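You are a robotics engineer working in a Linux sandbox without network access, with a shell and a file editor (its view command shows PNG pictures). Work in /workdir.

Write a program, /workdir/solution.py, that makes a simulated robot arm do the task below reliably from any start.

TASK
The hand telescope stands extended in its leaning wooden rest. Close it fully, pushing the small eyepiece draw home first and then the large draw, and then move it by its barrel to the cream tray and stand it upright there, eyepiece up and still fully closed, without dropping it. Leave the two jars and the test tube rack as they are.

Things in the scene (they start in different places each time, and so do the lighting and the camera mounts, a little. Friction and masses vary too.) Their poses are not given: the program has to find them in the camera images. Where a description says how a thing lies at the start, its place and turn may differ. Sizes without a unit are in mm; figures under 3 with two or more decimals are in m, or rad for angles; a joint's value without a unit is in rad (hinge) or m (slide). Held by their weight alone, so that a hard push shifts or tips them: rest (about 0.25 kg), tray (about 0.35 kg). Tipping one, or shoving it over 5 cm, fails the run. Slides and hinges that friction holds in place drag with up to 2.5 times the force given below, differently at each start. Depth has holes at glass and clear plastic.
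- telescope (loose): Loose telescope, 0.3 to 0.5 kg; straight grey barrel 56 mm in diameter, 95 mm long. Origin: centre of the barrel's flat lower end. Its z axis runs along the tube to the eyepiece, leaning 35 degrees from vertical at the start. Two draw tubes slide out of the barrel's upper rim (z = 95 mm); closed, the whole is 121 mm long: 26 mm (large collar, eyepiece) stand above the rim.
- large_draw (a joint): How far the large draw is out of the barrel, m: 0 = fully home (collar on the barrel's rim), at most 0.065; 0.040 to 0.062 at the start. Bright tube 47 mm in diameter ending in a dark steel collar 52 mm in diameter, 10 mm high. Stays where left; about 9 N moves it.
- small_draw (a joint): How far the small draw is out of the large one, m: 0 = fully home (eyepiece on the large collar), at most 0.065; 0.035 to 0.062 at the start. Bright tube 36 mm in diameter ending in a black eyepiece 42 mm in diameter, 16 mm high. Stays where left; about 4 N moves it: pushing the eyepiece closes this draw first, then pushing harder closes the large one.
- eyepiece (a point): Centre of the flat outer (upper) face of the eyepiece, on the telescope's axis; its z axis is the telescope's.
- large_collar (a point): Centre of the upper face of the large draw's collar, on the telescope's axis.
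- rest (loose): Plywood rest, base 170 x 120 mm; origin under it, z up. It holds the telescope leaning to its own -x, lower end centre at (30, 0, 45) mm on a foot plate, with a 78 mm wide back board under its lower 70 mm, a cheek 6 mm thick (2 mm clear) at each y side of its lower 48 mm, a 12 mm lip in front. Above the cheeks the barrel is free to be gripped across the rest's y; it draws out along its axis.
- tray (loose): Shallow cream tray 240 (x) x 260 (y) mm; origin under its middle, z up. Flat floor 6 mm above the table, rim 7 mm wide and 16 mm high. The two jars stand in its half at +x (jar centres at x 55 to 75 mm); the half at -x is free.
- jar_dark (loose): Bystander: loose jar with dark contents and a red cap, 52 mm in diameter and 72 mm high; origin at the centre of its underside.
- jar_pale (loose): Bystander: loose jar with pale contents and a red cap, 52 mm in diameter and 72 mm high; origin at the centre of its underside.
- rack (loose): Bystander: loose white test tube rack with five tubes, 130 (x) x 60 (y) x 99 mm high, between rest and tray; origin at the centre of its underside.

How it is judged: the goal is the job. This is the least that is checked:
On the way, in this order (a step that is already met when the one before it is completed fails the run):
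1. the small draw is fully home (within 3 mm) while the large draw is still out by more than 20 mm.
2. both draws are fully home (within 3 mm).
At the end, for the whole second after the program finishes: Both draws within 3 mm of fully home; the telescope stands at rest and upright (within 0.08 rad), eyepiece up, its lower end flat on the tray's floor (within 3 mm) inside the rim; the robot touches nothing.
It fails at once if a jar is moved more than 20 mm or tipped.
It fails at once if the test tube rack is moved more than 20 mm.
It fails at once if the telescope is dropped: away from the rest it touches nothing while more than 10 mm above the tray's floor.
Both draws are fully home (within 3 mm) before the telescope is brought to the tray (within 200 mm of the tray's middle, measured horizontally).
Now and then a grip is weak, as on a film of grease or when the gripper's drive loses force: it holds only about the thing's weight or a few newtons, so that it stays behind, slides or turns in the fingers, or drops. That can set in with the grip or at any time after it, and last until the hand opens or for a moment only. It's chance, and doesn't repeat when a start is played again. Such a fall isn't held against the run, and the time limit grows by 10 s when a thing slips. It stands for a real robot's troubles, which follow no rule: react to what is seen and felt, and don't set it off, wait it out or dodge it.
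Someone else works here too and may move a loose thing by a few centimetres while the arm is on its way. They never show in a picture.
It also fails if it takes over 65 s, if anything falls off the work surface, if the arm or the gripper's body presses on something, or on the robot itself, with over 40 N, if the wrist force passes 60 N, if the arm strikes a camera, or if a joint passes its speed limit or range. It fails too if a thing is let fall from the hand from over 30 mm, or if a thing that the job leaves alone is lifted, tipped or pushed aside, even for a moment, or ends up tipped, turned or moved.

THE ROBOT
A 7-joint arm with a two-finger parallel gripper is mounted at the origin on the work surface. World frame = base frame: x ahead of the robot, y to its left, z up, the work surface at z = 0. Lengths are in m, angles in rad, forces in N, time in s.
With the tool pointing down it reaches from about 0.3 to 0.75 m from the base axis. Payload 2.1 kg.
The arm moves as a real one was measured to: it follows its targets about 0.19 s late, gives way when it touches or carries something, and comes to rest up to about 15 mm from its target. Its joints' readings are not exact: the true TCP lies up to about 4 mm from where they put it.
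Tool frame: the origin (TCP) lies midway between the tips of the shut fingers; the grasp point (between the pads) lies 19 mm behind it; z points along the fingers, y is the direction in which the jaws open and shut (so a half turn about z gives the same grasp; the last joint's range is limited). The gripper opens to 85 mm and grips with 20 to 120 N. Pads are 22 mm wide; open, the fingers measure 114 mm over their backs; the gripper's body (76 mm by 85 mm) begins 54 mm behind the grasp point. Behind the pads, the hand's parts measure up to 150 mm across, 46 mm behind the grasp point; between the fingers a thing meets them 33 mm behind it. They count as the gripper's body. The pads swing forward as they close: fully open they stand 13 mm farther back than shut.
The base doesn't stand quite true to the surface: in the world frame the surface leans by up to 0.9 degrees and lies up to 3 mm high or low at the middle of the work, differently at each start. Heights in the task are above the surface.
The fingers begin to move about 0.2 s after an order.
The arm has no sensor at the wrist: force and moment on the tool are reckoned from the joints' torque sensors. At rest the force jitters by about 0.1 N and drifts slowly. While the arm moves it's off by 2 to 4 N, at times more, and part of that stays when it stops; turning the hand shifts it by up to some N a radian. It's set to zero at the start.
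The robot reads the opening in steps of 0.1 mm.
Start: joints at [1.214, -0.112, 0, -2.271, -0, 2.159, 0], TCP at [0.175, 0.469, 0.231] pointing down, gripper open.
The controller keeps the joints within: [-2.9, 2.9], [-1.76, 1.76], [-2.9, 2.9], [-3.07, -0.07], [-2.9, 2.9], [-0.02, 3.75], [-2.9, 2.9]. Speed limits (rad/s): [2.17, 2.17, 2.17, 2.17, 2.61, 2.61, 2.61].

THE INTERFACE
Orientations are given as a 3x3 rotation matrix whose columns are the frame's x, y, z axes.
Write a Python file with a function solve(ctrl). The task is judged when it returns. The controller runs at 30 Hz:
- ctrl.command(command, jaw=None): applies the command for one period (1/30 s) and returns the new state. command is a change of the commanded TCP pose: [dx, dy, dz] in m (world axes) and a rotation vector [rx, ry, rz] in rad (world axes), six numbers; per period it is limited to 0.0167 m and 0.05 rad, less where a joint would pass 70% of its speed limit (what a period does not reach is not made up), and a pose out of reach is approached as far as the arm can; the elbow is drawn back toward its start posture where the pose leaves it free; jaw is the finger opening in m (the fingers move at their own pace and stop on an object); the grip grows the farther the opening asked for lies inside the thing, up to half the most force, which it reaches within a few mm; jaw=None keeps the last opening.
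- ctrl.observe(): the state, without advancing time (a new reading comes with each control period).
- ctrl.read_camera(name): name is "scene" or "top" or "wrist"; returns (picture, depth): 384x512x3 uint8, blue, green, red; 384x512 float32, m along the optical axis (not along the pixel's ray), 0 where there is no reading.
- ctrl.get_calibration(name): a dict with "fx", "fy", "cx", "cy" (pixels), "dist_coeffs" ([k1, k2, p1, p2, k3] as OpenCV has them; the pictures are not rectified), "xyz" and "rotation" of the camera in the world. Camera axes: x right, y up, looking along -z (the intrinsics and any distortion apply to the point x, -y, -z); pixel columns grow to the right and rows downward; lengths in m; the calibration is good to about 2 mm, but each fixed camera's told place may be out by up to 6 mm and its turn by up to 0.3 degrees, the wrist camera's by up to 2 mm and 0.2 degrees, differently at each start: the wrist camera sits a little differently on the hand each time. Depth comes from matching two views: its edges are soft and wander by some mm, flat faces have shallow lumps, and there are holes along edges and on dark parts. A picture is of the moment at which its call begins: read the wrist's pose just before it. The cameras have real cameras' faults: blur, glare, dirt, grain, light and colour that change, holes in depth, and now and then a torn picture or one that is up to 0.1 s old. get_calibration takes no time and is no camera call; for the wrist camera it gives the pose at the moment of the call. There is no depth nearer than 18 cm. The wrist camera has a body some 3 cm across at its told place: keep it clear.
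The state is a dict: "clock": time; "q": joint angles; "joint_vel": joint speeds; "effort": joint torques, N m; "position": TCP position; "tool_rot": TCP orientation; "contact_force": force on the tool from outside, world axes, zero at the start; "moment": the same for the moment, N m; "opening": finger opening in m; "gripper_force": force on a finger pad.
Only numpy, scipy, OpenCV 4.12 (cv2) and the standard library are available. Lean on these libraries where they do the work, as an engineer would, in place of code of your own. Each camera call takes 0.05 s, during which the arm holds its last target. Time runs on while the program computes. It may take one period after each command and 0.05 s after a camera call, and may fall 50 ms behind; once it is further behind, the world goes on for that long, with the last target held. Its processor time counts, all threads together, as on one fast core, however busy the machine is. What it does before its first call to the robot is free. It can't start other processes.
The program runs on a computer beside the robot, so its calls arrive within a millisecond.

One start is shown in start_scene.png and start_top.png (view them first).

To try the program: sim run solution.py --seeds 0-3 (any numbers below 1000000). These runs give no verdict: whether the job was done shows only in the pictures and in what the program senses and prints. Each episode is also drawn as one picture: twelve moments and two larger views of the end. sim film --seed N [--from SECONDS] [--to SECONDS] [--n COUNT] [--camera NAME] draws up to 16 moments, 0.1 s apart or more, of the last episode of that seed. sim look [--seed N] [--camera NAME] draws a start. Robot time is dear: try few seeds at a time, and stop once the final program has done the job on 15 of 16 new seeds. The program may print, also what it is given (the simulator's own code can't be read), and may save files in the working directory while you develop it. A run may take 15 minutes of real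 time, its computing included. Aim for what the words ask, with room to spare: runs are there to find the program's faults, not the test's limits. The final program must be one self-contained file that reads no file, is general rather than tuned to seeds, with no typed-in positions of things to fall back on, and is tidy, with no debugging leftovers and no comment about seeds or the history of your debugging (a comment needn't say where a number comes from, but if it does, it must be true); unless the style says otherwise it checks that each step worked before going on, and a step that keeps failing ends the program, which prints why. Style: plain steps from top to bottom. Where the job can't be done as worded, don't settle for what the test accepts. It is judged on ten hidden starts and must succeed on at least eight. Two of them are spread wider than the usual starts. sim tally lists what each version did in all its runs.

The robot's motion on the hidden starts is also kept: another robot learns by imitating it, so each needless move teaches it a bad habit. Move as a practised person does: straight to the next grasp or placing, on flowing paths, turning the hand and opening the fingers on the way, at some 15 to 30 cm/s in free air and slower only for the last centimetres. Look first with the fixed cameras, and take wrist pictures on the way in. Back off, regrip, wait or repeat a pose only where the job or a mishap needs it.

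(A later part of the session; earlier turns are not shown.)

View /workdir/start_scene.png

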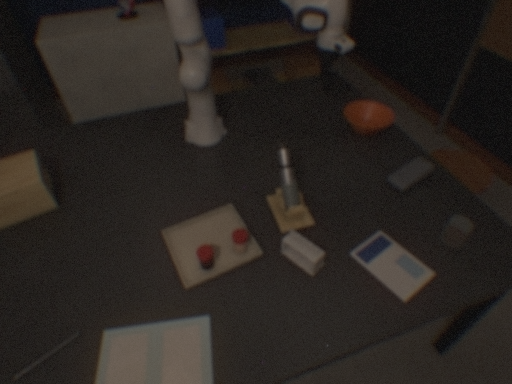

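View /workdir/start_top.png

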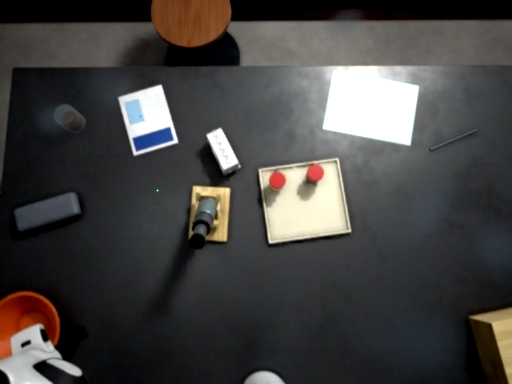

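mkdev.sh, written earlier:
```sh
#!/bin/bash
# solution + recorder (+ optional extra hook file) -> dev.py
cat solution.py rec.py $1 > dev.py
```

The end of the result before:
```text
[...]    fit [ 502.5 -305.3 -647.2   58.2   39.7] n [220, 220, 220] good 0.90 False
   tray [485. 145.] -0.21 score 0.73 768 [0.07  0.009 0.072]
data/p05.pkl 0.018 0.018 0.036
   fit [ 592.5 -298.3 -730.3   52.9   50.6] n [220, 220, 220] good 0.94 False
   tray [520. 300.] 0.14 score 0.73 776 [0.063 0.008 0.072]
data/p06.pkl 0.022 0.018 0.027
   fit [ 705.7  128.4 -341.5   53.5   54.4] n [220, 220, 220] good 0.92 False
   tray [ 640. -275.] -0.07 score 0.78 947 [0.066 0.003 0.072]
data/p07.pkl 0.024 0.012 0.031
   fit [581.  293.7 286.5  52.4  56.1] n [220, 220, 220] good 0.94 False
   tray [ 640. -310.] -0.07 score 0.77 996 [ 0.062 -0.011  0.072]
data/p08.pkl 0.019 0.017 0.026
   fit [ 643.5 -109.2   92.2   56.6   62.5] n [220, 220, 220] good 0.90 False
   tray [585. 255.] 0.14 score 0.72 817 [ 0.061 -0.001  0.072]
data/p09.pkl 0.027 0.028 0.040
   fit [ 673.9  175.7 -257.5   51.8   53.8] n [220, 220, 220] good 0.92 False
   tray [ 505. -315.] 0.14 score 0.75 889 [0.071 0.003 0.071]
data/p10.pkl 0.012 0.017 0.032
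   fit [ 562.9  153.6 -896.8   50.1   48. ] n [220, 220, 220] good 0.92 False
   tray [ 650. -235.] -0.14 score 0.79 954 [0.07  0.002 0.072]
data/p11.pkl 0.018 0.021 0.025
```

```bash
cd /workdir; ./mkdev.sh; sim run dev.py --seeds 0-3
```

```text
seed 0: ran (14.45 s)
  peaks (forces smoothed over 0.04 s; joint_speed as a share of its limit): {'wrist_N': 22.36, 'joint_speed': 0.58}
  printed:
       fit [ 662.5  171.6 -884.6   52.4   52.3] n [220, 220, 220] good 0.90 False
       tray [ 660. -210.] 0.07 score 0.75 865 [0.067 0.002 0.071]
      t 2.00 gap 128 aside 40.1
       fit [ 669.   170.9 -844.9   55.8   52.1] n [220, 220, 220] good 0.96 False
      t 2.32 gap 111 aside 15.2
       fit [ 669.8  170.2 -847.5   55.4   52.4] n [220, 220, 220] good 0.96 False
      t 2.63 gap 71 aside 4.0
       fit [ 672.7  165.3 -852.9   55.4   52.5] n [220, 220, 220] good 0.96 False
      t 2.95 gap 54 aside 1.6
       fit [ 668.6  170.6 -845.8   65.    58.3] n [220, 220, 220] good 0.93 False
      t 5.47 stalled s 115.5 push 19.3 from 13.1
       fit [ 675.   165.  -887.1    0.8    0. ] n [220, 220, 44] good 0.98 False
      t 5.73 closed at 121.5 aside [  -3.512    2.714 -121.502]
      t 7.85 grip 0.05418 64.9720823764801 [  1.155  -1.155 -70.358]
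       tray [ 655. -210.] 0.07 score 0.70 764 [ 0.073 -0.027  0.07 ]
      t 11.60 down 0.05418 [ 0.599 -0.236  0.078] [-1.731 -1.035  8.528]
    key 997930
seed 1: ran (16.87 s)
  peaks (forces smoothed over 0.04 s; joint_speed as a share of its limit): {'wrist_N': 28.82, 'joint_speed': 0.39}
  printed:
       fit [ 544.7 -294.   663.6   50.5   61.5] n [220, 220, 220] good 0.90 False
       tray [590. 175.] -0.07 score 0.70 816 [ 0.064 -0.009  0.071]
      t 3.83 gap 65 aside 59.2
       fit [ 540.  -301.5  654.5   59.7   65. ] n [220, 220, 220] good 0.93 False
      t 4.15 gap 92 aside 12.1
       fit [ 535.6 -310.5  640.9   62.1   51.9] n [220, 220, 220] good 0.94 False
      t 4.47 gap 79 aside 2.0
       fit [ 540.  -302.5  660.1   62.5   51.1] n [220, 220, 220] good 0.95 False
      t 4.78 gap 47 aside 4.3
       fit [ 540.6 -302.4  656.9   61.8   51.8] n [220, 220, 220] good 0.95 False
      t 5.10 gap 23 aside 2.7
       fit [ 540.1 -302.8  663.1   61.8   51.5] n [220, 220, 220] good 0.95 False
      t 7.85 stalled s 106.1 push 23.0 from 16.9
       fit [ 565.3 -286.5  687.4   65.     0. ] n [220, 220, 132] good 0.94 False
      t 8.12 closed at 121.4 aside [ -23.936   -1.951 -121.438]
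      t 9.90 grip 0.05439 65.34711241722107 [ -0.361  -1.691 -66.995]
       tray [585. 170.] -0.07 score 0.63 597 [0.07  0.01  0.071]
      t 14.05 down 0.05439 [0.544 0.165 0.074] [-1.658  0.109  8.16 ]
    key 114137
seed 2: ran (14.35 s)
  peaks (forces smoothed over 0.04 s; joint_speed as a share of its limit): {'wrist_N': 31.27, 'joint_speed': 0.6}
  printed:
       fit [ 501.1  108.1 -765.6   56.9   54.8] n [220, 220, 220] good 0.85 False
       tray [ 680. -175.] -0.21 score 0.74 950 [0.073 0.013 0.072]
      t 1.77 gap 127 aside 59.4
       fit [ 504.7   81.  -845.6   65.    48.1] n [220, 220, 220] good 0.93 False
      t 2.08 gap 124 aside 32.0
       fit [ 505.   105.4 -783.2   65.    54.8] n [220, 220, 220] good 0.88 False
      t 2.40 gap 97 aside 12.4
       fit [ 506.1  106.5 -761.8   60.6   54.7] n [220, 220, 220] good 0.95 False
      t 2.72 gap 48 aside 6.5
       fit [ 504.7  106.9 -765.2   59.5   55.5] n [220, 220, 220] good 0.97 False
      t 3.03 gap 31 aside 7.2
       fit [ 503.7  106.4 -763.9   59.7   55.4] n [220, 220, 220] good 0.97 False
      t 5.73 stalled s 113.3 push 27.0 from 21.8
       fit [ 513.5   99.1 -782.4    0.     0. ] n [220, 220, 17] good 0.97 False
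      t 6.00 closed at 122.4 aside [  -1.396   -0.637 -122.398]
      t 8.08 grip 0.05418 64.67380285263062 [ -0.424   0.256 -68.991]
       tray [ 680. -175.] -0.14 score 0.72 934 [0.074 0.009 0.072]
      t 11.53 down 0.05418 [ 0.632 -0.176  0.075] [-3.48  -0.255  7.66 ]
    key 231032
seed 3: ran (15.65 s)
  peaks (forces smoothed over 0.04 s; joint_speed as a share of its limit): {'wrist_N': 53.87, 'joint_speed': 0.51}
  printed:
       fit [ 486.7 -188.3  420.1   53.6   54.9] n [220, 220, 220] good 0.90 False
       tray [485. 250.] -0.14 score 0.73 824 [ 0.072 -0.004  0.071]
      t 3.17 gap 69 aside 56.0
       fit [ 486.7 -189.4  395.2   53.5   54.8] n [220, 220, 220] good 0.93 False
      t 3.48 gap 111 aside 9.8
       fit [ 485.8 -189.4  408.8   48.5   59.3] n [220, 220, 220] good 0.91 False
      t 3.80 gap 89 aside 4.4
       fit [ 485.7 -189.6  392.7   48.    59.6] n [220, 220, 220] good 0.95 False
      t 4.12 gap 40 aside 3.3
       fit [ 486.3 -189.1  404.    48.1   59.6] n [220, 220, 220] good 0.95 False
      t 4.43 gap 27 aside 0.9
       fit [ 486.1 -188.2  411.2   47.8   60. ] n [220, 220, 220] good 0.95 False
      t 6.63 stalled s 112.2 push 37.3 from 37.3
       fit [ 513.8 -181.9  546.9    0.     0. ] n [220, 220, 36] good 0.97 False
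      t 6.90 closed at 126.8 aside [  -8.806   -4.944 -126.848]
      t 8.98 grip 0.053970000000000004 64.67036962509155 [  0.107   2.151 -68.471]
       tray [485. 250.] -0.14 score 0.65 606 [0.072 0.014 0.071]
      t 12.83 down 0.053970000000000004 [0.43  0.271 0.078] [-2.54   0.031  7.09 ]
    key 722388
seed 0 drawn, picture: /workdir/pics/film_18_0.png
seed 1 drawn, picture: /workdir/pics/film_18_1.png
seed 2 drawn, picture: /workdir/pics/film_18_2.png
seed 3 drawn, picture: /workdir/pics/film_18_3.png
4 run
```

View /workdir/pics/film_18_3.png

```bash
cd /workdir; cat > an.py <<'E'
import pickle,sys,numpy as np
from scipy.spatial.transform import Rotation as Rot
np.set_printoptions(precision=1,suppress=True,linewidth=220,formatter={'float':lambda v:'%6.1f'%v})
log,fr=pickle.load(open('data/r%s.pkl'%sys.argv[1],'rb')); t0,t1,k=float(sys.argv[2]),float(sys.argv[3]),int(sys.argv[4])
C=fr[0][2]['position']+np.cumsum([l[1][:3] for l in log],0)
I=[i for i,l in enumerate(log) if t0<=l[0]['clock']<=t1]; R=log[I[len(I)//2]][0]['tool_rot'] if len(sys.argv)<6 else np.eye(3); o=log[I[0]][0]['position'] if len(sys.argv)<6 else 0
for i in I[::k]:
    s=log[i][0]; print('%.2f'%s['clock'],'pos',(s['position']-o)@R*1000,'cmd',(C[i]-o)@R*1000,'F',s['contact_force']@R,'op %.1f gf %.0f'%(s['opening']*1000,s['gripper_force']), np.degrees(s['q']).round() if len(sys.argv)>5 else '')
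E
python3 an.py 722388 4.2 7.4 2; python3 an.py 114137 5 8.6 3; python3 an.py 114137 0 5 6 w
```

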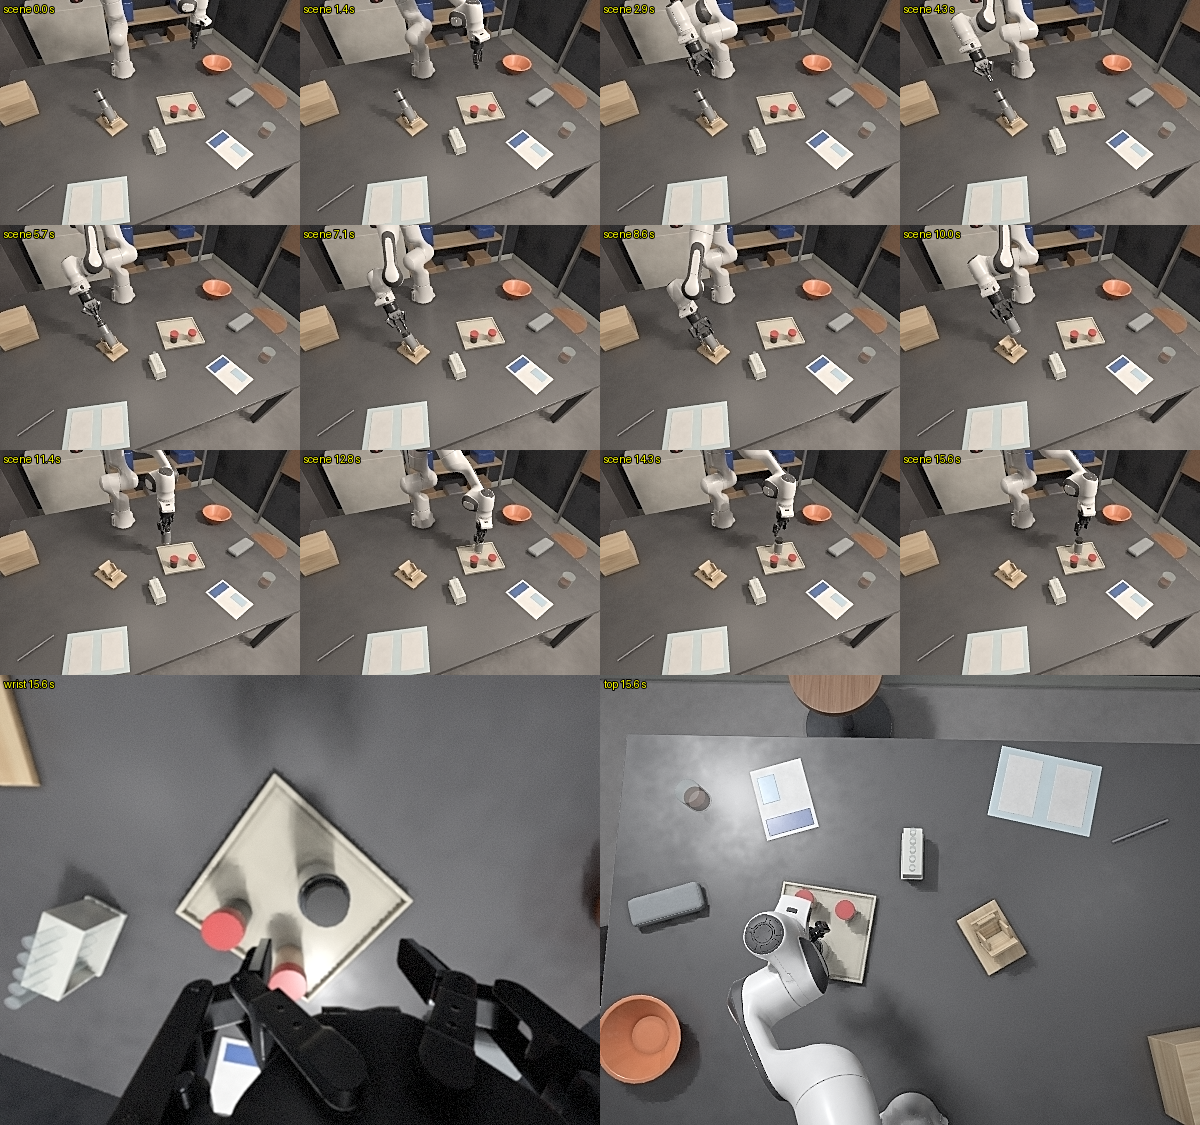

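```text
4.20 pos [   0.0    0.0    0.0] cmd [   7.8   -0.0    9.4] F [  -1.3    1.8   -1.3] op 0.0 gf 0 
4.27 pos [   1.8    0.0    1.6] cmd [   7.0   -1.2   17.4] F [  -1.5    2.0   -0.7] op 0.0 gf 0 
4.33 pos [   3.6   -0.5    4.3] cmd [   5.4   -1.4   25.4] F [  -3.9    2.8   -2.7] op 0.0 gf 0 
4.40 pos [   4.5   -1.8    9.0] cmd [   3.8   -0.8   31.8] F [  -2.6    2.6   -3.5] op 0.0 gf 0 
4.52 pos [   4.0   -4.9   20.9] cmd [   3.2    3.0   35.4] F [  -1.6    1.9   -2.2] op 0.0 gf 0 
4.58 pos [   3.1   -6.1   27.2] cmd [   3.7    5.5   38.7] F [  -1.7    2.2   -1.1] op 0.0 gf 0 
4.65 pos [   2.2   -6.2   32.0] cmd [   4.7    7.5   43.4] F [  -1.5   -0.6   -0.2] op 0.0 gf 0 
4.72 pos [   1.9   -5.3   36.1] cmd [   5.5    8.1   48.1] F [  -2.0    0.2   -1.1] op 0.0 gf 0 
4.78 pos [   2.1   -3.8   40.1] cmd [   5.7    7.7   52.7] F [  -2.2    1.2   -1.3] op 0.0 gf 0 
4.85 pos [   2.7   -2.5   44.2] cmd [   5.4    6.7   57.4] F [  -1.0    0.3   -1.4] op 0.0 gf 0 
4.97 pos [   3.4   -1.8   52.1] cmd [   4.2    5.4   65.5] F [  -3.6    0.0   -5.2] op 0.0 gf 4 
5.03 pos [   4.2   -0.8   54.9] cmd [   3.5    4.8   70.2] F [  -2.0    1.2   -5.8] op 0.0 gf 3 
5.10 pos [   5.4    0.5   57.1] cmd [   1.8    3.1   74.8] F [  -0.0    2.4   -6.7] op 0.0 gf 3 
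5.17 pos [   6.2    1.2   59.8] cmd [  -0.1    1.4   79.4] F [  -1.2    1.0   -5.3] op 0.0 gf 4 
5.28 pos [   6.2    1.2   65.6] cmd [  -2.4   -0.5   87.5] F [  -0.3    0.6   -6.0] op 0.0 gf 4 
5.35 pos [   6.0    1.2   69.0] cmd [  -3.3   -1.3   92.1] F [   0.2    1.7   -6.9] op 0.0 gf 4 
5.42 pos [   6.1    1.0   72.9] cmd [  -4.3   -2.1   96.8] F [   0.0    3.1   -7.5] op 0.0 gf 4 
5.48 pos [   6.0    0.8   77.4] cmd [  -5.3   -2.7  101.4] F [   1.2    3.6   -8.1] op -0.0 gf 4 
5.60 pos [   5.8    0.2   85.7] cmd [  -7.1   -3.5  109.6] F [   1.9    3.8   -6.4] op -0.0 gf 4 
5.67 pos [   5.3   -0.5   90.3] cmd [  -7.9   -3.7  114.2] F [   2.3    3.2   -7.7] op -0.0 gf 4 
5.73 pos [   4.8   -1.1   95.1] cmd [  -8.3   -3.5  118.9] F [   4.0    4.3   -8.6] op -0.0 gf 4 
5.80 pos [   4.4   -1.7   99.9] cmd [  -8.5   -3.0  123.5] F [   3.7    4.2  -11.2] op -0.0 gf 6 
5.87 pos [   4.6   -1.4  104.0] cmd [  -9.5   -3.3  128.2] F [   1.9    3.0  -11.1] op -0.0 gf 6 
5.93 pos [   4.6   -1.5  108.3] cmd [ -10.2   -3.7  132.8] F [   1.4    2.1  -11.5] op -0.0 gf 6 
6.00 pos [   4.6   -1.6  112.7] cmd [ -11.1   -3.9  137.5] F [   2.3    1.4  -11.6] op -0.0 gf 6 
6.07 pos [   4.5   -1.7  117.2] cmd [ -12.0   -4.0  142.1] F [   3.5    1.3  -12.4] op -0.0 gf 6 
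6.13 pos [   4.5   -1.8  122.0] cmd [ -12.9   -4.1  146.8] F [   3.1    0.4  -12.0] op -0.0 gf 6 
6.20 pos [   4.5   -1.9  127.0] cmd [ -13.8   -4.3  151.4] F [   4.2    3.0  -12.6] op -0.0 gf 6 
6.27 pos [   4.6   -2.1  132.1] cmd [ -14.8   -4.4  156.1] F [   4.8    2.8  -12.7] op -0.0 gf 6 
6.33 pos [   4.5   -2.2  137.3] cmd [ -15.8   -4.5  160.7] F [   4.8    3.0  -12.4] op -0.0 gf 6 
6.40 pos [   4.5   -2.3  142.5] cmd [ -16.9   -4.5  165.4] F [   4.6    2.3  -12.4] op -0.0 gf 6 
6.47 pos [   6.8    0.7  146.0] cmd [ -18.0   -5.1  170.0] F [   7.8    0.0  -20.7] op -0.0 gf 10 
6.53 pos [  10.3    4.2  148.8] cmd [ -23.6  -10.6  174.5] F [  10.0   -3.1  -34.2] op -0.0 gf 16 
6.60 pos [  14.0    7.4  151.6] cmd [ -30.1  -16.1  179.0] F [  13.2   -2.6  -40.3] op -0.0 gf 20 
6.67 pos [  17.3   10.0  154.3] cmd [ -21.5  -11.6  173.0] F [  15.7   -2.2  -49.7] op -0.0 gf 24 
6.73 pos [  20.6   12.5  156.7] cmd [   3.0    3.5  156.4] F [  14.9   -2.8  -48.6] op -0.0 gf 24 
6.80 pos [  22.8   13.8  157.6] cmd [  16.9   12.0  147.0] F [   7.9   -0.4  -29.4] op -0.0 gf 14 
6.87 pos [  22.9   13.7  156.6] cmd [  16.9   12.0  147.0] F [   1.1    3.2   -3.9] op -0.0 gf 1 
6.98 pos [  15.7   10.9  155.4] cmd [  19.8   12.2  140.7] F [   1.6    5.1   -3.5] op 10.8 gf 1 
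7.05 pos [  10.8    9.7  155.3] cmd [  27.5   12.7  140.1] F [  -1.8    4.0   -0.3] op 20.8 gf 0 
7.12 pos [   6.9    5.6  155.8] cmd [  37.8   17.3  137.6] F [  -3.5    4.0    0.7] op 30.8 gf 0 
7.18 pos [   8.0    1.4  155.9] cmd [  45.0   24.4  135.2] F [  -2.4    1.2    0.5] op 40.7 gf 0 
7.25 pos [  13.3   -0.3  155.0] cmd [  46.7   31.3  134.6] F [  -2.4    2.1    0.3] op 50.7 gf 0 
7.32 pos [  20.7    2.4  152.9] cmd [  43.1   34.1  139.9] F [  -3.1    0.1    0.8] op 60.5 gf 0 
7.38 pos [  26.9    7.9  150.7] cmd [  36.7   31.2  151.4] F [  -1.6    2.2   -1.1] op 70.0 gf 0 
5.00 pos [   0.0    0.0    0.0] cmd [  31.0   -0.9   22.2] F [  -8.6   -1.4   -3.2] op 0.0 gf 0 
5.10 pos [  14.8    0.7   16.7] cmd [  19.7   -3.3   17.3] F [  -2.2   -1.4    0.6] op 0.0 gf 0 
5.25 pos [  23.5   -0.9   30.1] cmd [  -1.6   -2.8   24.7] F [  -0.9   -2.6    2.0] op 0.0 gf 0 
5.35 pos [  13.1   -1.4   28.1] cmd [  -0.1   -2.2   31.7] F [  -3.6   -0.1   -1.2] op 0.0 gf 0 
5.45 pos [  -0.5   -3.1   27.8] cmd [  14.9   -0.6   39.0] F [  -7.2   -0.9   -2.6] op 0.0 gf 0 
5.60 pos [   0.1   -3.1   35.1] cmd [  27.3    2.4   49.6] F [  -8.8   -3.1   -3.2] op 0.0 gf 0 
5.70 pos [   9.6   -0.9   41.3] cmd [  21.2    0.3   56.5] F [  -7.3   -1.8   -4.6] op 0.0 gf 1 
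5.80 pos [  18.3    0.3   47.8] cmd [  10.1   -1.5   63.4] F [  -4.1   -0.2   -6.9] op -0.0 gf 3 
5.95 pos [  19.2    0.8   51.7] cmd [  -1.3   -3.8   73.7] F [  -2.7   -3.1   -8.7] op -0.0 gf 4 
6.05 pos [  12.9   -0.4   53.0] cmd [   0.5   -3.6   80.8] F [  -1.5   -0.6   -9.6] op -0.0 gf 4 
6.15 pos [  11.6   -1.4   56.6] cmd [   3.7   -2.4   87.8] F [  -1.4   -2.1   -9.6] op -0.0 gf 4 
6.30 pos [  12.7   -1.2   65.6] cmd [  -0.1   -2.6   98.3] F [  -3.7   -4.1   -9.8] op -0.0 gf 4 
6.40 pos [  12.8   -1.3   73.4] cmd [  -1.7   -2.7  105.2] F [  -1.5   -2.9  -11.7] op -0.0 gf 4 
6.55 pos [  13.3   -1.2   85.2] cmd [  -5.1   -2.8  115.7] F [   2.4   -1.4   -8.2] op -0.0 gf 4 
6.65 pos [  13.6   -1.2   92.1] cmd [  -7.3   -2.9  122.7] F [   3.5   -1.9   -9.5] op -0.0 gf 4 
6.75 pos [  13.8   -1.3   99.0] cmd [  -9.7   -3.0  129.6] F [   2.2   -1.4  -10.2] op -0.0 gf 4 
6.85 pos [  14.1   -1.3  106.1] cmd [ -12.2   -3.0  136.6] F [   4.1   -2.9   -8.9] op -0.0 gf 4 
6.95 pos [  14.4   -1.2  112.7] cmd [ -15.0   -3.2  143.5] F [   6.2   -2.5  -12.2] op -0.0 gf 6 
7.05 pos [  14.5   -1.2  117.6] cmd [ -17.7   -3.4  150.5] F [   6.1   -0.2  -11.4] op -0.0 gf 6 
7.15 pos [  14.7   -1.3  122.6] cmd [ -20.5   -3.5  157.5] F [   6.0   -2.0  -13.6] op -0.0 gf 6 
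7.25 pos [  14.9   -1.2  128.4] cmd [ -23.4   -3.6  164.4] F [   5.6   -3.0  -13.5] op -0.0 gf 6 
7.35 pos [  13.9   -1.2  135.0] cmd [ -25.7   -3.8  171.4] F [   6.5   -1.9  -14.4] op -0.0 gf 6 
7.45 pos [  11.5   -1.0  142.1] cmd [ -25.9   -4.2  178.4] F [   5.7   -4.0  -13.5] op -0.0 gf 6 
7.55 pos [   9.2   -0.9  149.4] cmd [ -24.6   -4.6  185.4] F [   6.3   -2.8  -13.7] op -0.0 gf 6 
7.65 pos [   8.5   -0.9  156.7] cmd [ -23.8   -4.9  192.4] F [   7.2   -0.4  -12.9] op -0.0 gf 6 
7.75 pos [   8.9    0.1  162.1] cmd [ -24.7   -5.3  199.4] F [   9.6   -2.5  -23.8] op -0.0 gf 11 
7.85 pos [   9.1    1.0  162.0] cmd [ -25.5   -8.1  206.4] F [   8.7   -4.8  -24.9] op -0.0 gf 11 
7.95 pos [   9.3    1.2  162.1] cmd [   5.9   -0.9  168.4] F [   6.3   -4.0  -25.8] op -0.0 gf 12 
8.05 pos [  10.0    2.2  161.0] cmd [  16.0    1.4  156.1] F [  -2.5   -1.2   -3.9] op 0.0 gf 1 
8.20 pos [  12.4    2.2  161.1] cmd [  18.4    0.3  156.6] F [  -3.9    0.1   -2.3] op 10.8 gf 1 
8.30 pos [  13.8    1.7  161.5] cmd [  28.4    0.6  154.7] F [  -5.1   -0.6   -1.9] op 25.8 gf 0 
8.40 pos [  16.8    0.4  162.5] cmd [  37.7    2.8  151.6] F [  -6.0   -2.0   -0.4] op 40.7 gf 0 
8.50 pos [  24.7    1.5  162.1] cmd [  40.1    3.6  152.1] F [  -5.2   -1.7   -0.6] op 55.7 gf 0 
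8.60 pos [  33.6    4.0  160.2] cmd [  34.8    1.1  165.3] F [  -4.4   -2.3   -0.5] op 70.0 gf 0 
0.13 pos [ 174.4  467.9  229.5] cmd [ 175.4  467.6  229.6] F [  -0.0    0.0   -0.0] op 85.4 gf 0 [  70.0   -6.0   -0.0 -130.0    0.0  124.0   -0.0]
0.33 pos [ 176.1  467.8  229.4] cmd [ 207.8  457.5  233.0] F [  -0.7    1.7    0.7] op 85.4 gf 0 [  70.0   -6.0   -0.0 -130.0   -0.0  124.0    0.0]
0.53 pos [ 209.3  461.3  229.9] cmd [ 271.6  425.5  243.3] F [  -3.3    1.7    0.1] op 85.4 gf 0 [  68.0   -6.0   -2.0 -131.0   -1.0  126.0   -1.0]
0.73 pos [ 276.2  429.9  238.0] cmd [ 304.6  399.8  250.0] F [  -1.4    1.2   -1.1] op 85.4 gf 0 [  64.0   -8.0   -6.0 -132.0   -2.0  128.0   -6.0]
0.93 pos [ 315.4  400.4  246.5] cmd [ 351.0  370.1  251.6] F [  -2.6    1.9   -0.7] op 85.4 gf 0 [  61.0  -11.0   -9.0 -134.0   -2.0  131.0   -9.0]
1.13 pos [ 356.1  370.6  249.7] cmd [ 411.7  319.1  258.5] F [  -1.7    2.5    0.3] op 85.4 gf 0 [  58.0  -12.0  -12.0 -136.0   -2.0  134.0  -14.0]
1.33 pos [ 416.1  315.8  253.7] cmd [ 432.1  285.8  267.8] F [   0.9   -2.4    0.4] op 85.4 gf 0 [  53.0  -12.0  -16.0 -136.0   -2.0  135.0  -21.0]
1.53 pos [ 443.7  278.3  262.8] cmd [ 464.4  239.2  271.6] F [  -1.0    2.4   -0.2] op 85.4 gf 0 [  50.0  -14.0  -18.0 -137.0   -2.0  137.0  -25.0]
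1.73 pos [ 471.0  234.7  268.5] cmd [ 505.1  170.0  274.4] F [  -2.8    3.3    0.5] op 85.4 gf 0 [  47.0  -15.0  -22.0 -137.0    0.0  138.0  -31.0]
1.93 pos [ 505.4  162.4  268.6] cmd [ 517.7  134.8  286.5] F [   0.5   -1.4   -2.0] op 85.4 gf 0 [  43.0  -15.0  -27.0 -137.0    3.0  139.0  -41.0]
2.13 pos [ 519.6  123.4  278.4] cmd [ 536.8   72.9  292.3] F [  -4.0    0.9   -2.0] op 85.4 gf 0 [  40.0  -16.0  -29.0 -137.0    5.0  139.0  -45.0]
2.33 pos [ 537.0   68.2  286.3] cmd [ 545.9   -5.3  292.4] F [  -1.3    1.1   -1.6] op 85.4 gf 0 [  37.0  -16.0  -34.0 -136.0    9.0  139.0  -53.0]
2.53 pos [ 544.2  -12.3  287.8] cmd [ 543.8  -38.2  300.7] F [  -3.4   -2.8   -2.9] op 85.4 gf 0 [  33.0  -16.0  -39.0 -135.0   12.0  138.0  -62.0]
2.73 pos [ 543.1  -49.2  294.5] cmd [ 542.9 -109.0  307.6] F [  -4.4    2.4   -3.8] op 85.4 gf 0 [  30.0  -16.0  -40.0 -133.0   14.0  136.0  -67.0]
2.93 pos [ 539.5 -111.2  302.4] cmd [ 528.7 -184.5  308.1] F [  -3.1    1.0   -0.6] op 85.4 gf 0 [  27.0  -15.0  -45.0 -130.0   18.0  132.0  -75.0]
3.13 pos [ 521.9 -188.8  304.6] cmd [ 516.6 -212.9  315.9] F [  -3.1   -2.0   -2.1] op 85.4 gf 0 [  22.0  -12.0  -50.0 -127.0   22.0  127.0  -84.0]
3.33 pos [ 509.6 -220.0  312.3] cmd [ 490.6 -286.7  319.6] F [  -4.6    2.4   -2.8] op 85.4 gf 0 [  18.0  -11.0  -50.0 -125.0   25.0  124.0  -88.0]
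3.53 pos [ 483.4 -283.7  316.9] cmd [ 456.0 -348.1  323.2] F [  -1.4    0.3   -4.8] op 85.4 gf 0 [  13.0   -6.0  -55.0 -120.0   31.0  117.0  -97.0]
3.73 pos [ 445.4 -348.7  320.5] cmd [ 433.5 -370.8  330.1] F [  -3.8   -1.8   -3.9] op 85.4 gf 0 [   4.0   -1.0  -56.0 -115.0   35.0  110.0 -105.0]
3.98 pos [ 416.9 -382.4  328.7] cmd [ 393.7 -428.9  321.6] F [  -4.4   -0.2   -2.5] op 84.0 gf 0 [  -3.0    3.0  -55.0 -111.0   38.0  104.0 -109.0]
4.23 pos [ 384.6 -429.5  320.3] cmd [ 407.1 -418.8  306.7] F [  -5.8   -3.5   -3.0] op 49.0 gf 0 [ -14.0    9.0  -52.0 -106.0   41.0   99.0 -115.0]
4.43 pos [ 401.3 -418.5  301.5] cmd [ 422.8 -402.1  288.3] F [  -5.0   -2.9   -3.8] op 17.5 gf 0 [ -16.0   11.0  -48.0 -106.0   41.0  100.0 -114.0]
4.68 pos [ 422.7 -400.5  278.2] cmd [ 408.0 -411.3  271.3] F [  -3.0    0.4   -2.7] op 0.0 gf 0 [ -17.0   11.0  -43.0 -109.0   41.0  105.0 -113.0]
4.93 pos [ 411.1 -408.5  262.9] cmd [ 447.8 -381.8  259.9] F [  -7.7   -3.6   -2.4] op 0.0 gf 0 [ -22.0   11.0  -39.0 -111.0   42.0  106.0 -114.0]
```

```bash
cd /workdir; cat > t8.py <<'E'
import pickle,sys,numpy as np, solution as S, io, contextlib
np.set_printoptions(precision=1,suppress=True,linewidth=220)
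class C:
    def __init__(s,*f): s.f={x[0]:x for x in f}
    def get_calibration(s,n): return s.f[n][1]
    def read_camera(s,n): return s.f[n][3:5]
if __name__=='__main__':
  for k in sys.argv[1:]:
    log,fr=pickle.load(open('data/r%s.pkl'%k,'rb')); print(k)
    with contextlib.redirect_stdout(io.StringIO()): sc=S.find_telescope(S.look_fixed(C(*fr[:2])),fr[0][2]['position'])
    for f in fr:
        if f[0]!='wrist' or f[2]['clock']>9: continue
        v=S.look(C(f),'wrist')
        with contextlib.redirect_stdout(io.StringIO()): sc=S.fit_rest(v,sc,.001) or sc
        d=v.points@v.axes.T+v.origin-sc.foot; s=d@sc.axis; r=np.linalg.norm(d-s[:,None]*sc.axis,axis=1); s=s[(r<.03)&(s>.1)]
        h,e=np.histogram(s,np.arange(.1,.26,.004))
        print('%.2f'%f[2]['clock'],'foot',sc.foot*1000,'yaw %.3f'%np.arctan2(sc.side[0],-sc.side[1]),'tcp',(f[2]['position']-sc.foot)@sc.tool*1000,'gf %.1f'%f[2]['gripper_force'],[(round(e[i]*1000+2),int(h[i])) for i in range(len(h)) if h[i]>30])
E
python3 t8.py 997930 114137 231032 722388
cat > t9.py <<'E'
import pickle,numpy as np
from scipy import signal
from scipy.optimize import least_squares
for k,T in [('114137',(0.1,5.5)),('722388',(.1,4.8)),('997930',(.1,3)),('114137',(10.5,13.2)),('231032',(8.5,11))]:
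    log,fr=pickle.load(open('data/r%s.pkl'%k,'rb'))
    t=np.array([l[0]['clock'] for l in log]); X=np.array([l[0]['position'] for l in log]); Cc=fr[0][2]['position']+np.cumsum([l[1][:3] for l in log],0)
    tt=np.arange(0,t[-1],.002); U=Cc[np.clip(np.searchsorted(t-1/30,tt,'right')-1,0,None)]; m=(t>T[0])&(t<T[1])
    def res(p,ax):
        sysd=signal.bilinear([1],[p[2]**2,p[1],1],500); y=signal.lfilter(*sysd,U[:,ax]-U[0,ax])+U[0,ax]
        e=np.interp(t-p[0],tt,y)[m]-X[m,ax]; return np.diff(e)
    print(k,[ (np.round(f.x,3),round(np.std(f.fun)*1000,2)) for f in [least_squares(res,[.05,.13,.05],args=(ax,)) for ax in range(3)]])
E
python3 t9.py
```

```text
997930
2.00 foot [668.  170.5  54.9] yaw -0.845 tcp [ -39.1   -4.6 -345.9] gf 0.0 [(158, 67), (162, 87), (226, 115), (230, 412)]
2.32 foot [668.8 169.8  54.8] yaw -0.847 tcp [  -6.5  -11.7 -339.8] gf 0.0 [(158, 51), (162, 96), (226, 92), (230, 507)]
2.63 foot [671.8 164.8  44.7] yaw -0.853 tcp [   1.2   -3.3 -305.4] gf 0.0 [(158, 78), (162, 113), (222, 32), (226, 117), (230, 687)]
2.95 foot [667.6 170.2  54. ] yaw -0.846 tcp [  -1.    -0.5 -269.8] gf 0.0 [(158, 98), (162, 156), (222, 36), (226, 119), (230, 806)]
3.47 foot [667.  172.4  53.5] yaw -0.840 tcp [  -0.1    1.5 -227.2] gf 4.3 [(158, 312), (162, 53), (186, 36), (190, 37), (194, 37)]
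3.78 foot [672.9 166.5  53.1] yaw -0.859 tcp [  -1.2    0.7 -226.9] gf 4.4 [(158, 354), (162, 40), (166, 31), (178, 31), (182, 32), (186, 33), (190, 40), (194, 42)]
4.10 foot [674.7 164.   48.3] yaw -0.847 tcp [  -2.4    0.9 -213.6] gf 4.5 [(146, 304), (150, 69), (158, 32), (170, 32), (174, 37), (178, 33)]
4.42 foot [674.1 164.2  52.8] yaw -0.868 tcp [  -5.2    2.8 -186.7] gf 4.5 [(126, 351), (130, 47), (142, 31), (154, 32)]
5.73 foot [674.1 164.5  52.7] yaw -0.888 tcp [  -2.1    0.8 -122.6] gf 0.0 []
114137
3.83 foot [ 540.9 -301.5   42.2] yaw 0.654 tcp [  55.4  -20.9 -301.2] gf 0.0 [(234, 769), (238, 146)]
4.15 foot [ 536.7 -310.5   39.6] yaw 0.641 tcp [  10.8   -6.4 -338.1] gf 0.0 [(158, 76), (234, 534), (238, 43)]
4.47 foot [ 541.  -302.5   42. ] yaw 0.660 tcp [  -1.2    2.  -309.5] gf 0.0 [(154, 38), (158, 105), (234, 646)]
4.78 foot [ 541.5 -302.5   42.3] yaw 0.657 tcp [  -9.4   -0.2 -282.6] gf 0.0 [(154, 46), (158, 112), (234, 584)]
5.10 foot [ 541.  -302.8   42.7] yaw 0.663 tcp [   4.9    1.9 -251.5] gf 0.0 [(154, 67), (158, 140)]
5.52 foot [ 541.8 -302.6   42.8] yaw 0.658 tcp [ -14.1   -2.3 -238.1] gf 0.0 [(154, 122), (158, 225), (186, 38), (190, 37), (194, 37), (198, 45), (202, 42), (206, 38)]
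5.83 foot [ 563.6 -287.4   42.5] yaw 0.684 tcp [ -11.3   -2.4 -234.4] gf 4.0 [(154, 100), (158, 228), (162, 40), (182, 34), (190, 38), (194, 39), (198, 44), (202, 36), (206, 34)]
6.15 foot [ 562.6 -286.9   42.4] yaw 0.687 tcp [ -19.5   -4.5 -226.8] gf 4.3 [(154, 151), (158, 150), (162, 33), (166, 33), (174, 32), (178, 35), (182, 32), (186, 37), (190, 35), (194, 42)]
6.47 foot [ 563.1 -286.8   42.7] yaw 0.682 tcp [ -18.3   -3.3 -204.7] gf 4.5 [(154, 178), (158, 163), (162, 33), (166, 39), (170, 36), (174, 31)]
8.12 foot [ 565.9 -286.1   44.4] yaw 0.700 tcp [ -22.2   -1.4 -122.9] gf 0.0 []
231032
1.77 foot [502.   79.7  54.5] yaw -0.845 tcp [ -67.2  -30.5 -360.7] gf 0.0 [(162, 43), (166, 112), (234, 164), (238, 203)]
2.08 foot [503.8 104.6  51.5] yaw -0.783 tcp [ -13.3   -2.4 -354.7] gf 0.0 [(162, 47), (166, 88), (234, 215), (238, 343)]
2.40 foot [504.9 105.7  51.3] yaw -0.762 tcp [  10.5    4.5 -328.6] gf 0.0 [(162, 45), (166, 103), (234, 261), (238, 473)]
2.72 foot [503.5 106.1  50.6] yaw -0.765 tcp [  -4.1    2.1 -285.2] gf 0.0 [(162, 90), (166, 147), (230, 43), (234, 429), (238, 468)]
3.03 foot [502.5 105.6  49.9] yaw -0.764 tcp [   6.9   -1.5 -261.7] gf 0.0 [(162, 76), (166, 195), (226, 34), (234, 175), (238, 253)]
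3.45 foot [504.  107.1  48.8] yaw -0.752 tcp [   0.9   -1.5 -240.2] gf 0.0 [(162, 187), (166, 157), (182, 31), (190, 31), (198, 35), (206, 31)]
3.77 foot [502.5 106.1  49.2] yaw -0.770 tcp [   2.7   -2.  -227.3] gf 3.0 [(162, 230), (166, 151), (170, 33), (178, 33), (182, 34), (186, 35), (190, 37), (194, 38)]
4.08 foot [502.5 106.5  49. ] yaw -0.756 tcp [   2.4   -2.  -207.7] gf 3.1 [(158, 33), (162, 282), (166, 155), (170, 41), (174, 36)]
4.40 foot [502.  106.7  48.7] yaw -0.746 tcp [   2.6   -2.6 -185.2] gf 3.1 []
4.72 foot [501.9 106.9  48.3] yaw -0.754 tcp [   2.8   -2.2 -169.4] gf 5.8 [(118, 31), (126, 31), (130, 32)]
6.00 foot [512.6  98.1  47.7] yaw -0.784 tcp [   1.    -2.8 -122.5] gf 0.0 []
722388
3.17 foot [ 486.3 -189.5   38.2] yaw 0.395 tcp [  51.1  -20.4 -308.8] gf 0.0 [(210, 59), (214, 715)]
3.48 foot [ 485.4 -189.5   37.3] yaw 0.409 tcp [   6.7    0.6 -341. ] gf 0.0 [(150, 32), (154, 86), (210, 105), (214, 444)]
3.80 foot [ 485.3 -189.8   37.5] yaw 0.393 tcp [   2.2   -1.4 -311.1] gf 0.0 [(150, 39), (154, 108), (210, 184), (214, 497)]
4.12 foot [ 485.8 -189.3   38.2] yaw 0.404 tcp [  -4.6    0.4 -267. ] gf 0.0 [(150, 56), (154, 166), (210, 146), (214, 670)]
4.43 foot [ 485.7 -188.4   38.3] yaw 0.411 tcp [   0.9   -1.3 -252.6] gf 0.0 [(150, 49), (154, 202), (202, 31), (206, 33), (210, 166), (214, 789)]
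4.88 foot [ 485.  -188.4   38.7] yaw 0.406 tcp [   0.1    0.6 -217.7] gf 0.0 [(150, 131), (154, 140), (178, 31)]
5.20 foot [ 488.9 -186.8   38.8] yaw 0.430 tcp [   0.4    1.  -205.2] gf 3.5 [(150, 151), (154, 279), (158, 33), (162, 36), (166, 34), (170, 38)]
5.52 foot [ 488.7 -186.3   39.1] yaw 0.432 tcp [   0.2    1.  -186.6] gf 3.7 [(126, 33), (150, 187), (154, 203)]
6.90 foot [ 513.3 -182.6   40.2] yaw 0.528 tcp [  -3.4    0.7 -123.9] gf 0.0 []
114137 [(array([0.081, 0.103, 0.105]), np.float64(0.48)), (array([0.099, 0.108, 0.091]), np.float64(0.52)), (array([0.074, 0.123, 0.131]), np.float64(0.34))]
722388 [(array([0.085, 0.121, 0.095]), np.float64(0.47)), (array([0.082, 0.106, 0.098]), np.float64(0.51)), (array([0.133, 0.132, 0.076]), np.float64(0.28))]
997930 [(array([0.126, 0.102, 0.071]), np.float64(0.38)), (array([0.068, 0.101, 0.115]), np.float64(0.56)), (array([0.1  , 0.114, 0.092]), np.float64(0.2))]
114137 [(array([0.067, 0.133, 0.13 ]), np.float64(0.6)), (array([0.094, 0.092, 0.104]), np.float64(0.45)), (array([0.083, 0.138, 0.115]), np.float64(0.48))]
231032 [(array([0.144, 0.152, 0.044]), np.float64(0.41)), (array([0.098, 0.099, 0.11 ]), np.float64(0.47)), (array([0.089, 0.142, 0.108]), np.float64(0.61))]
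```

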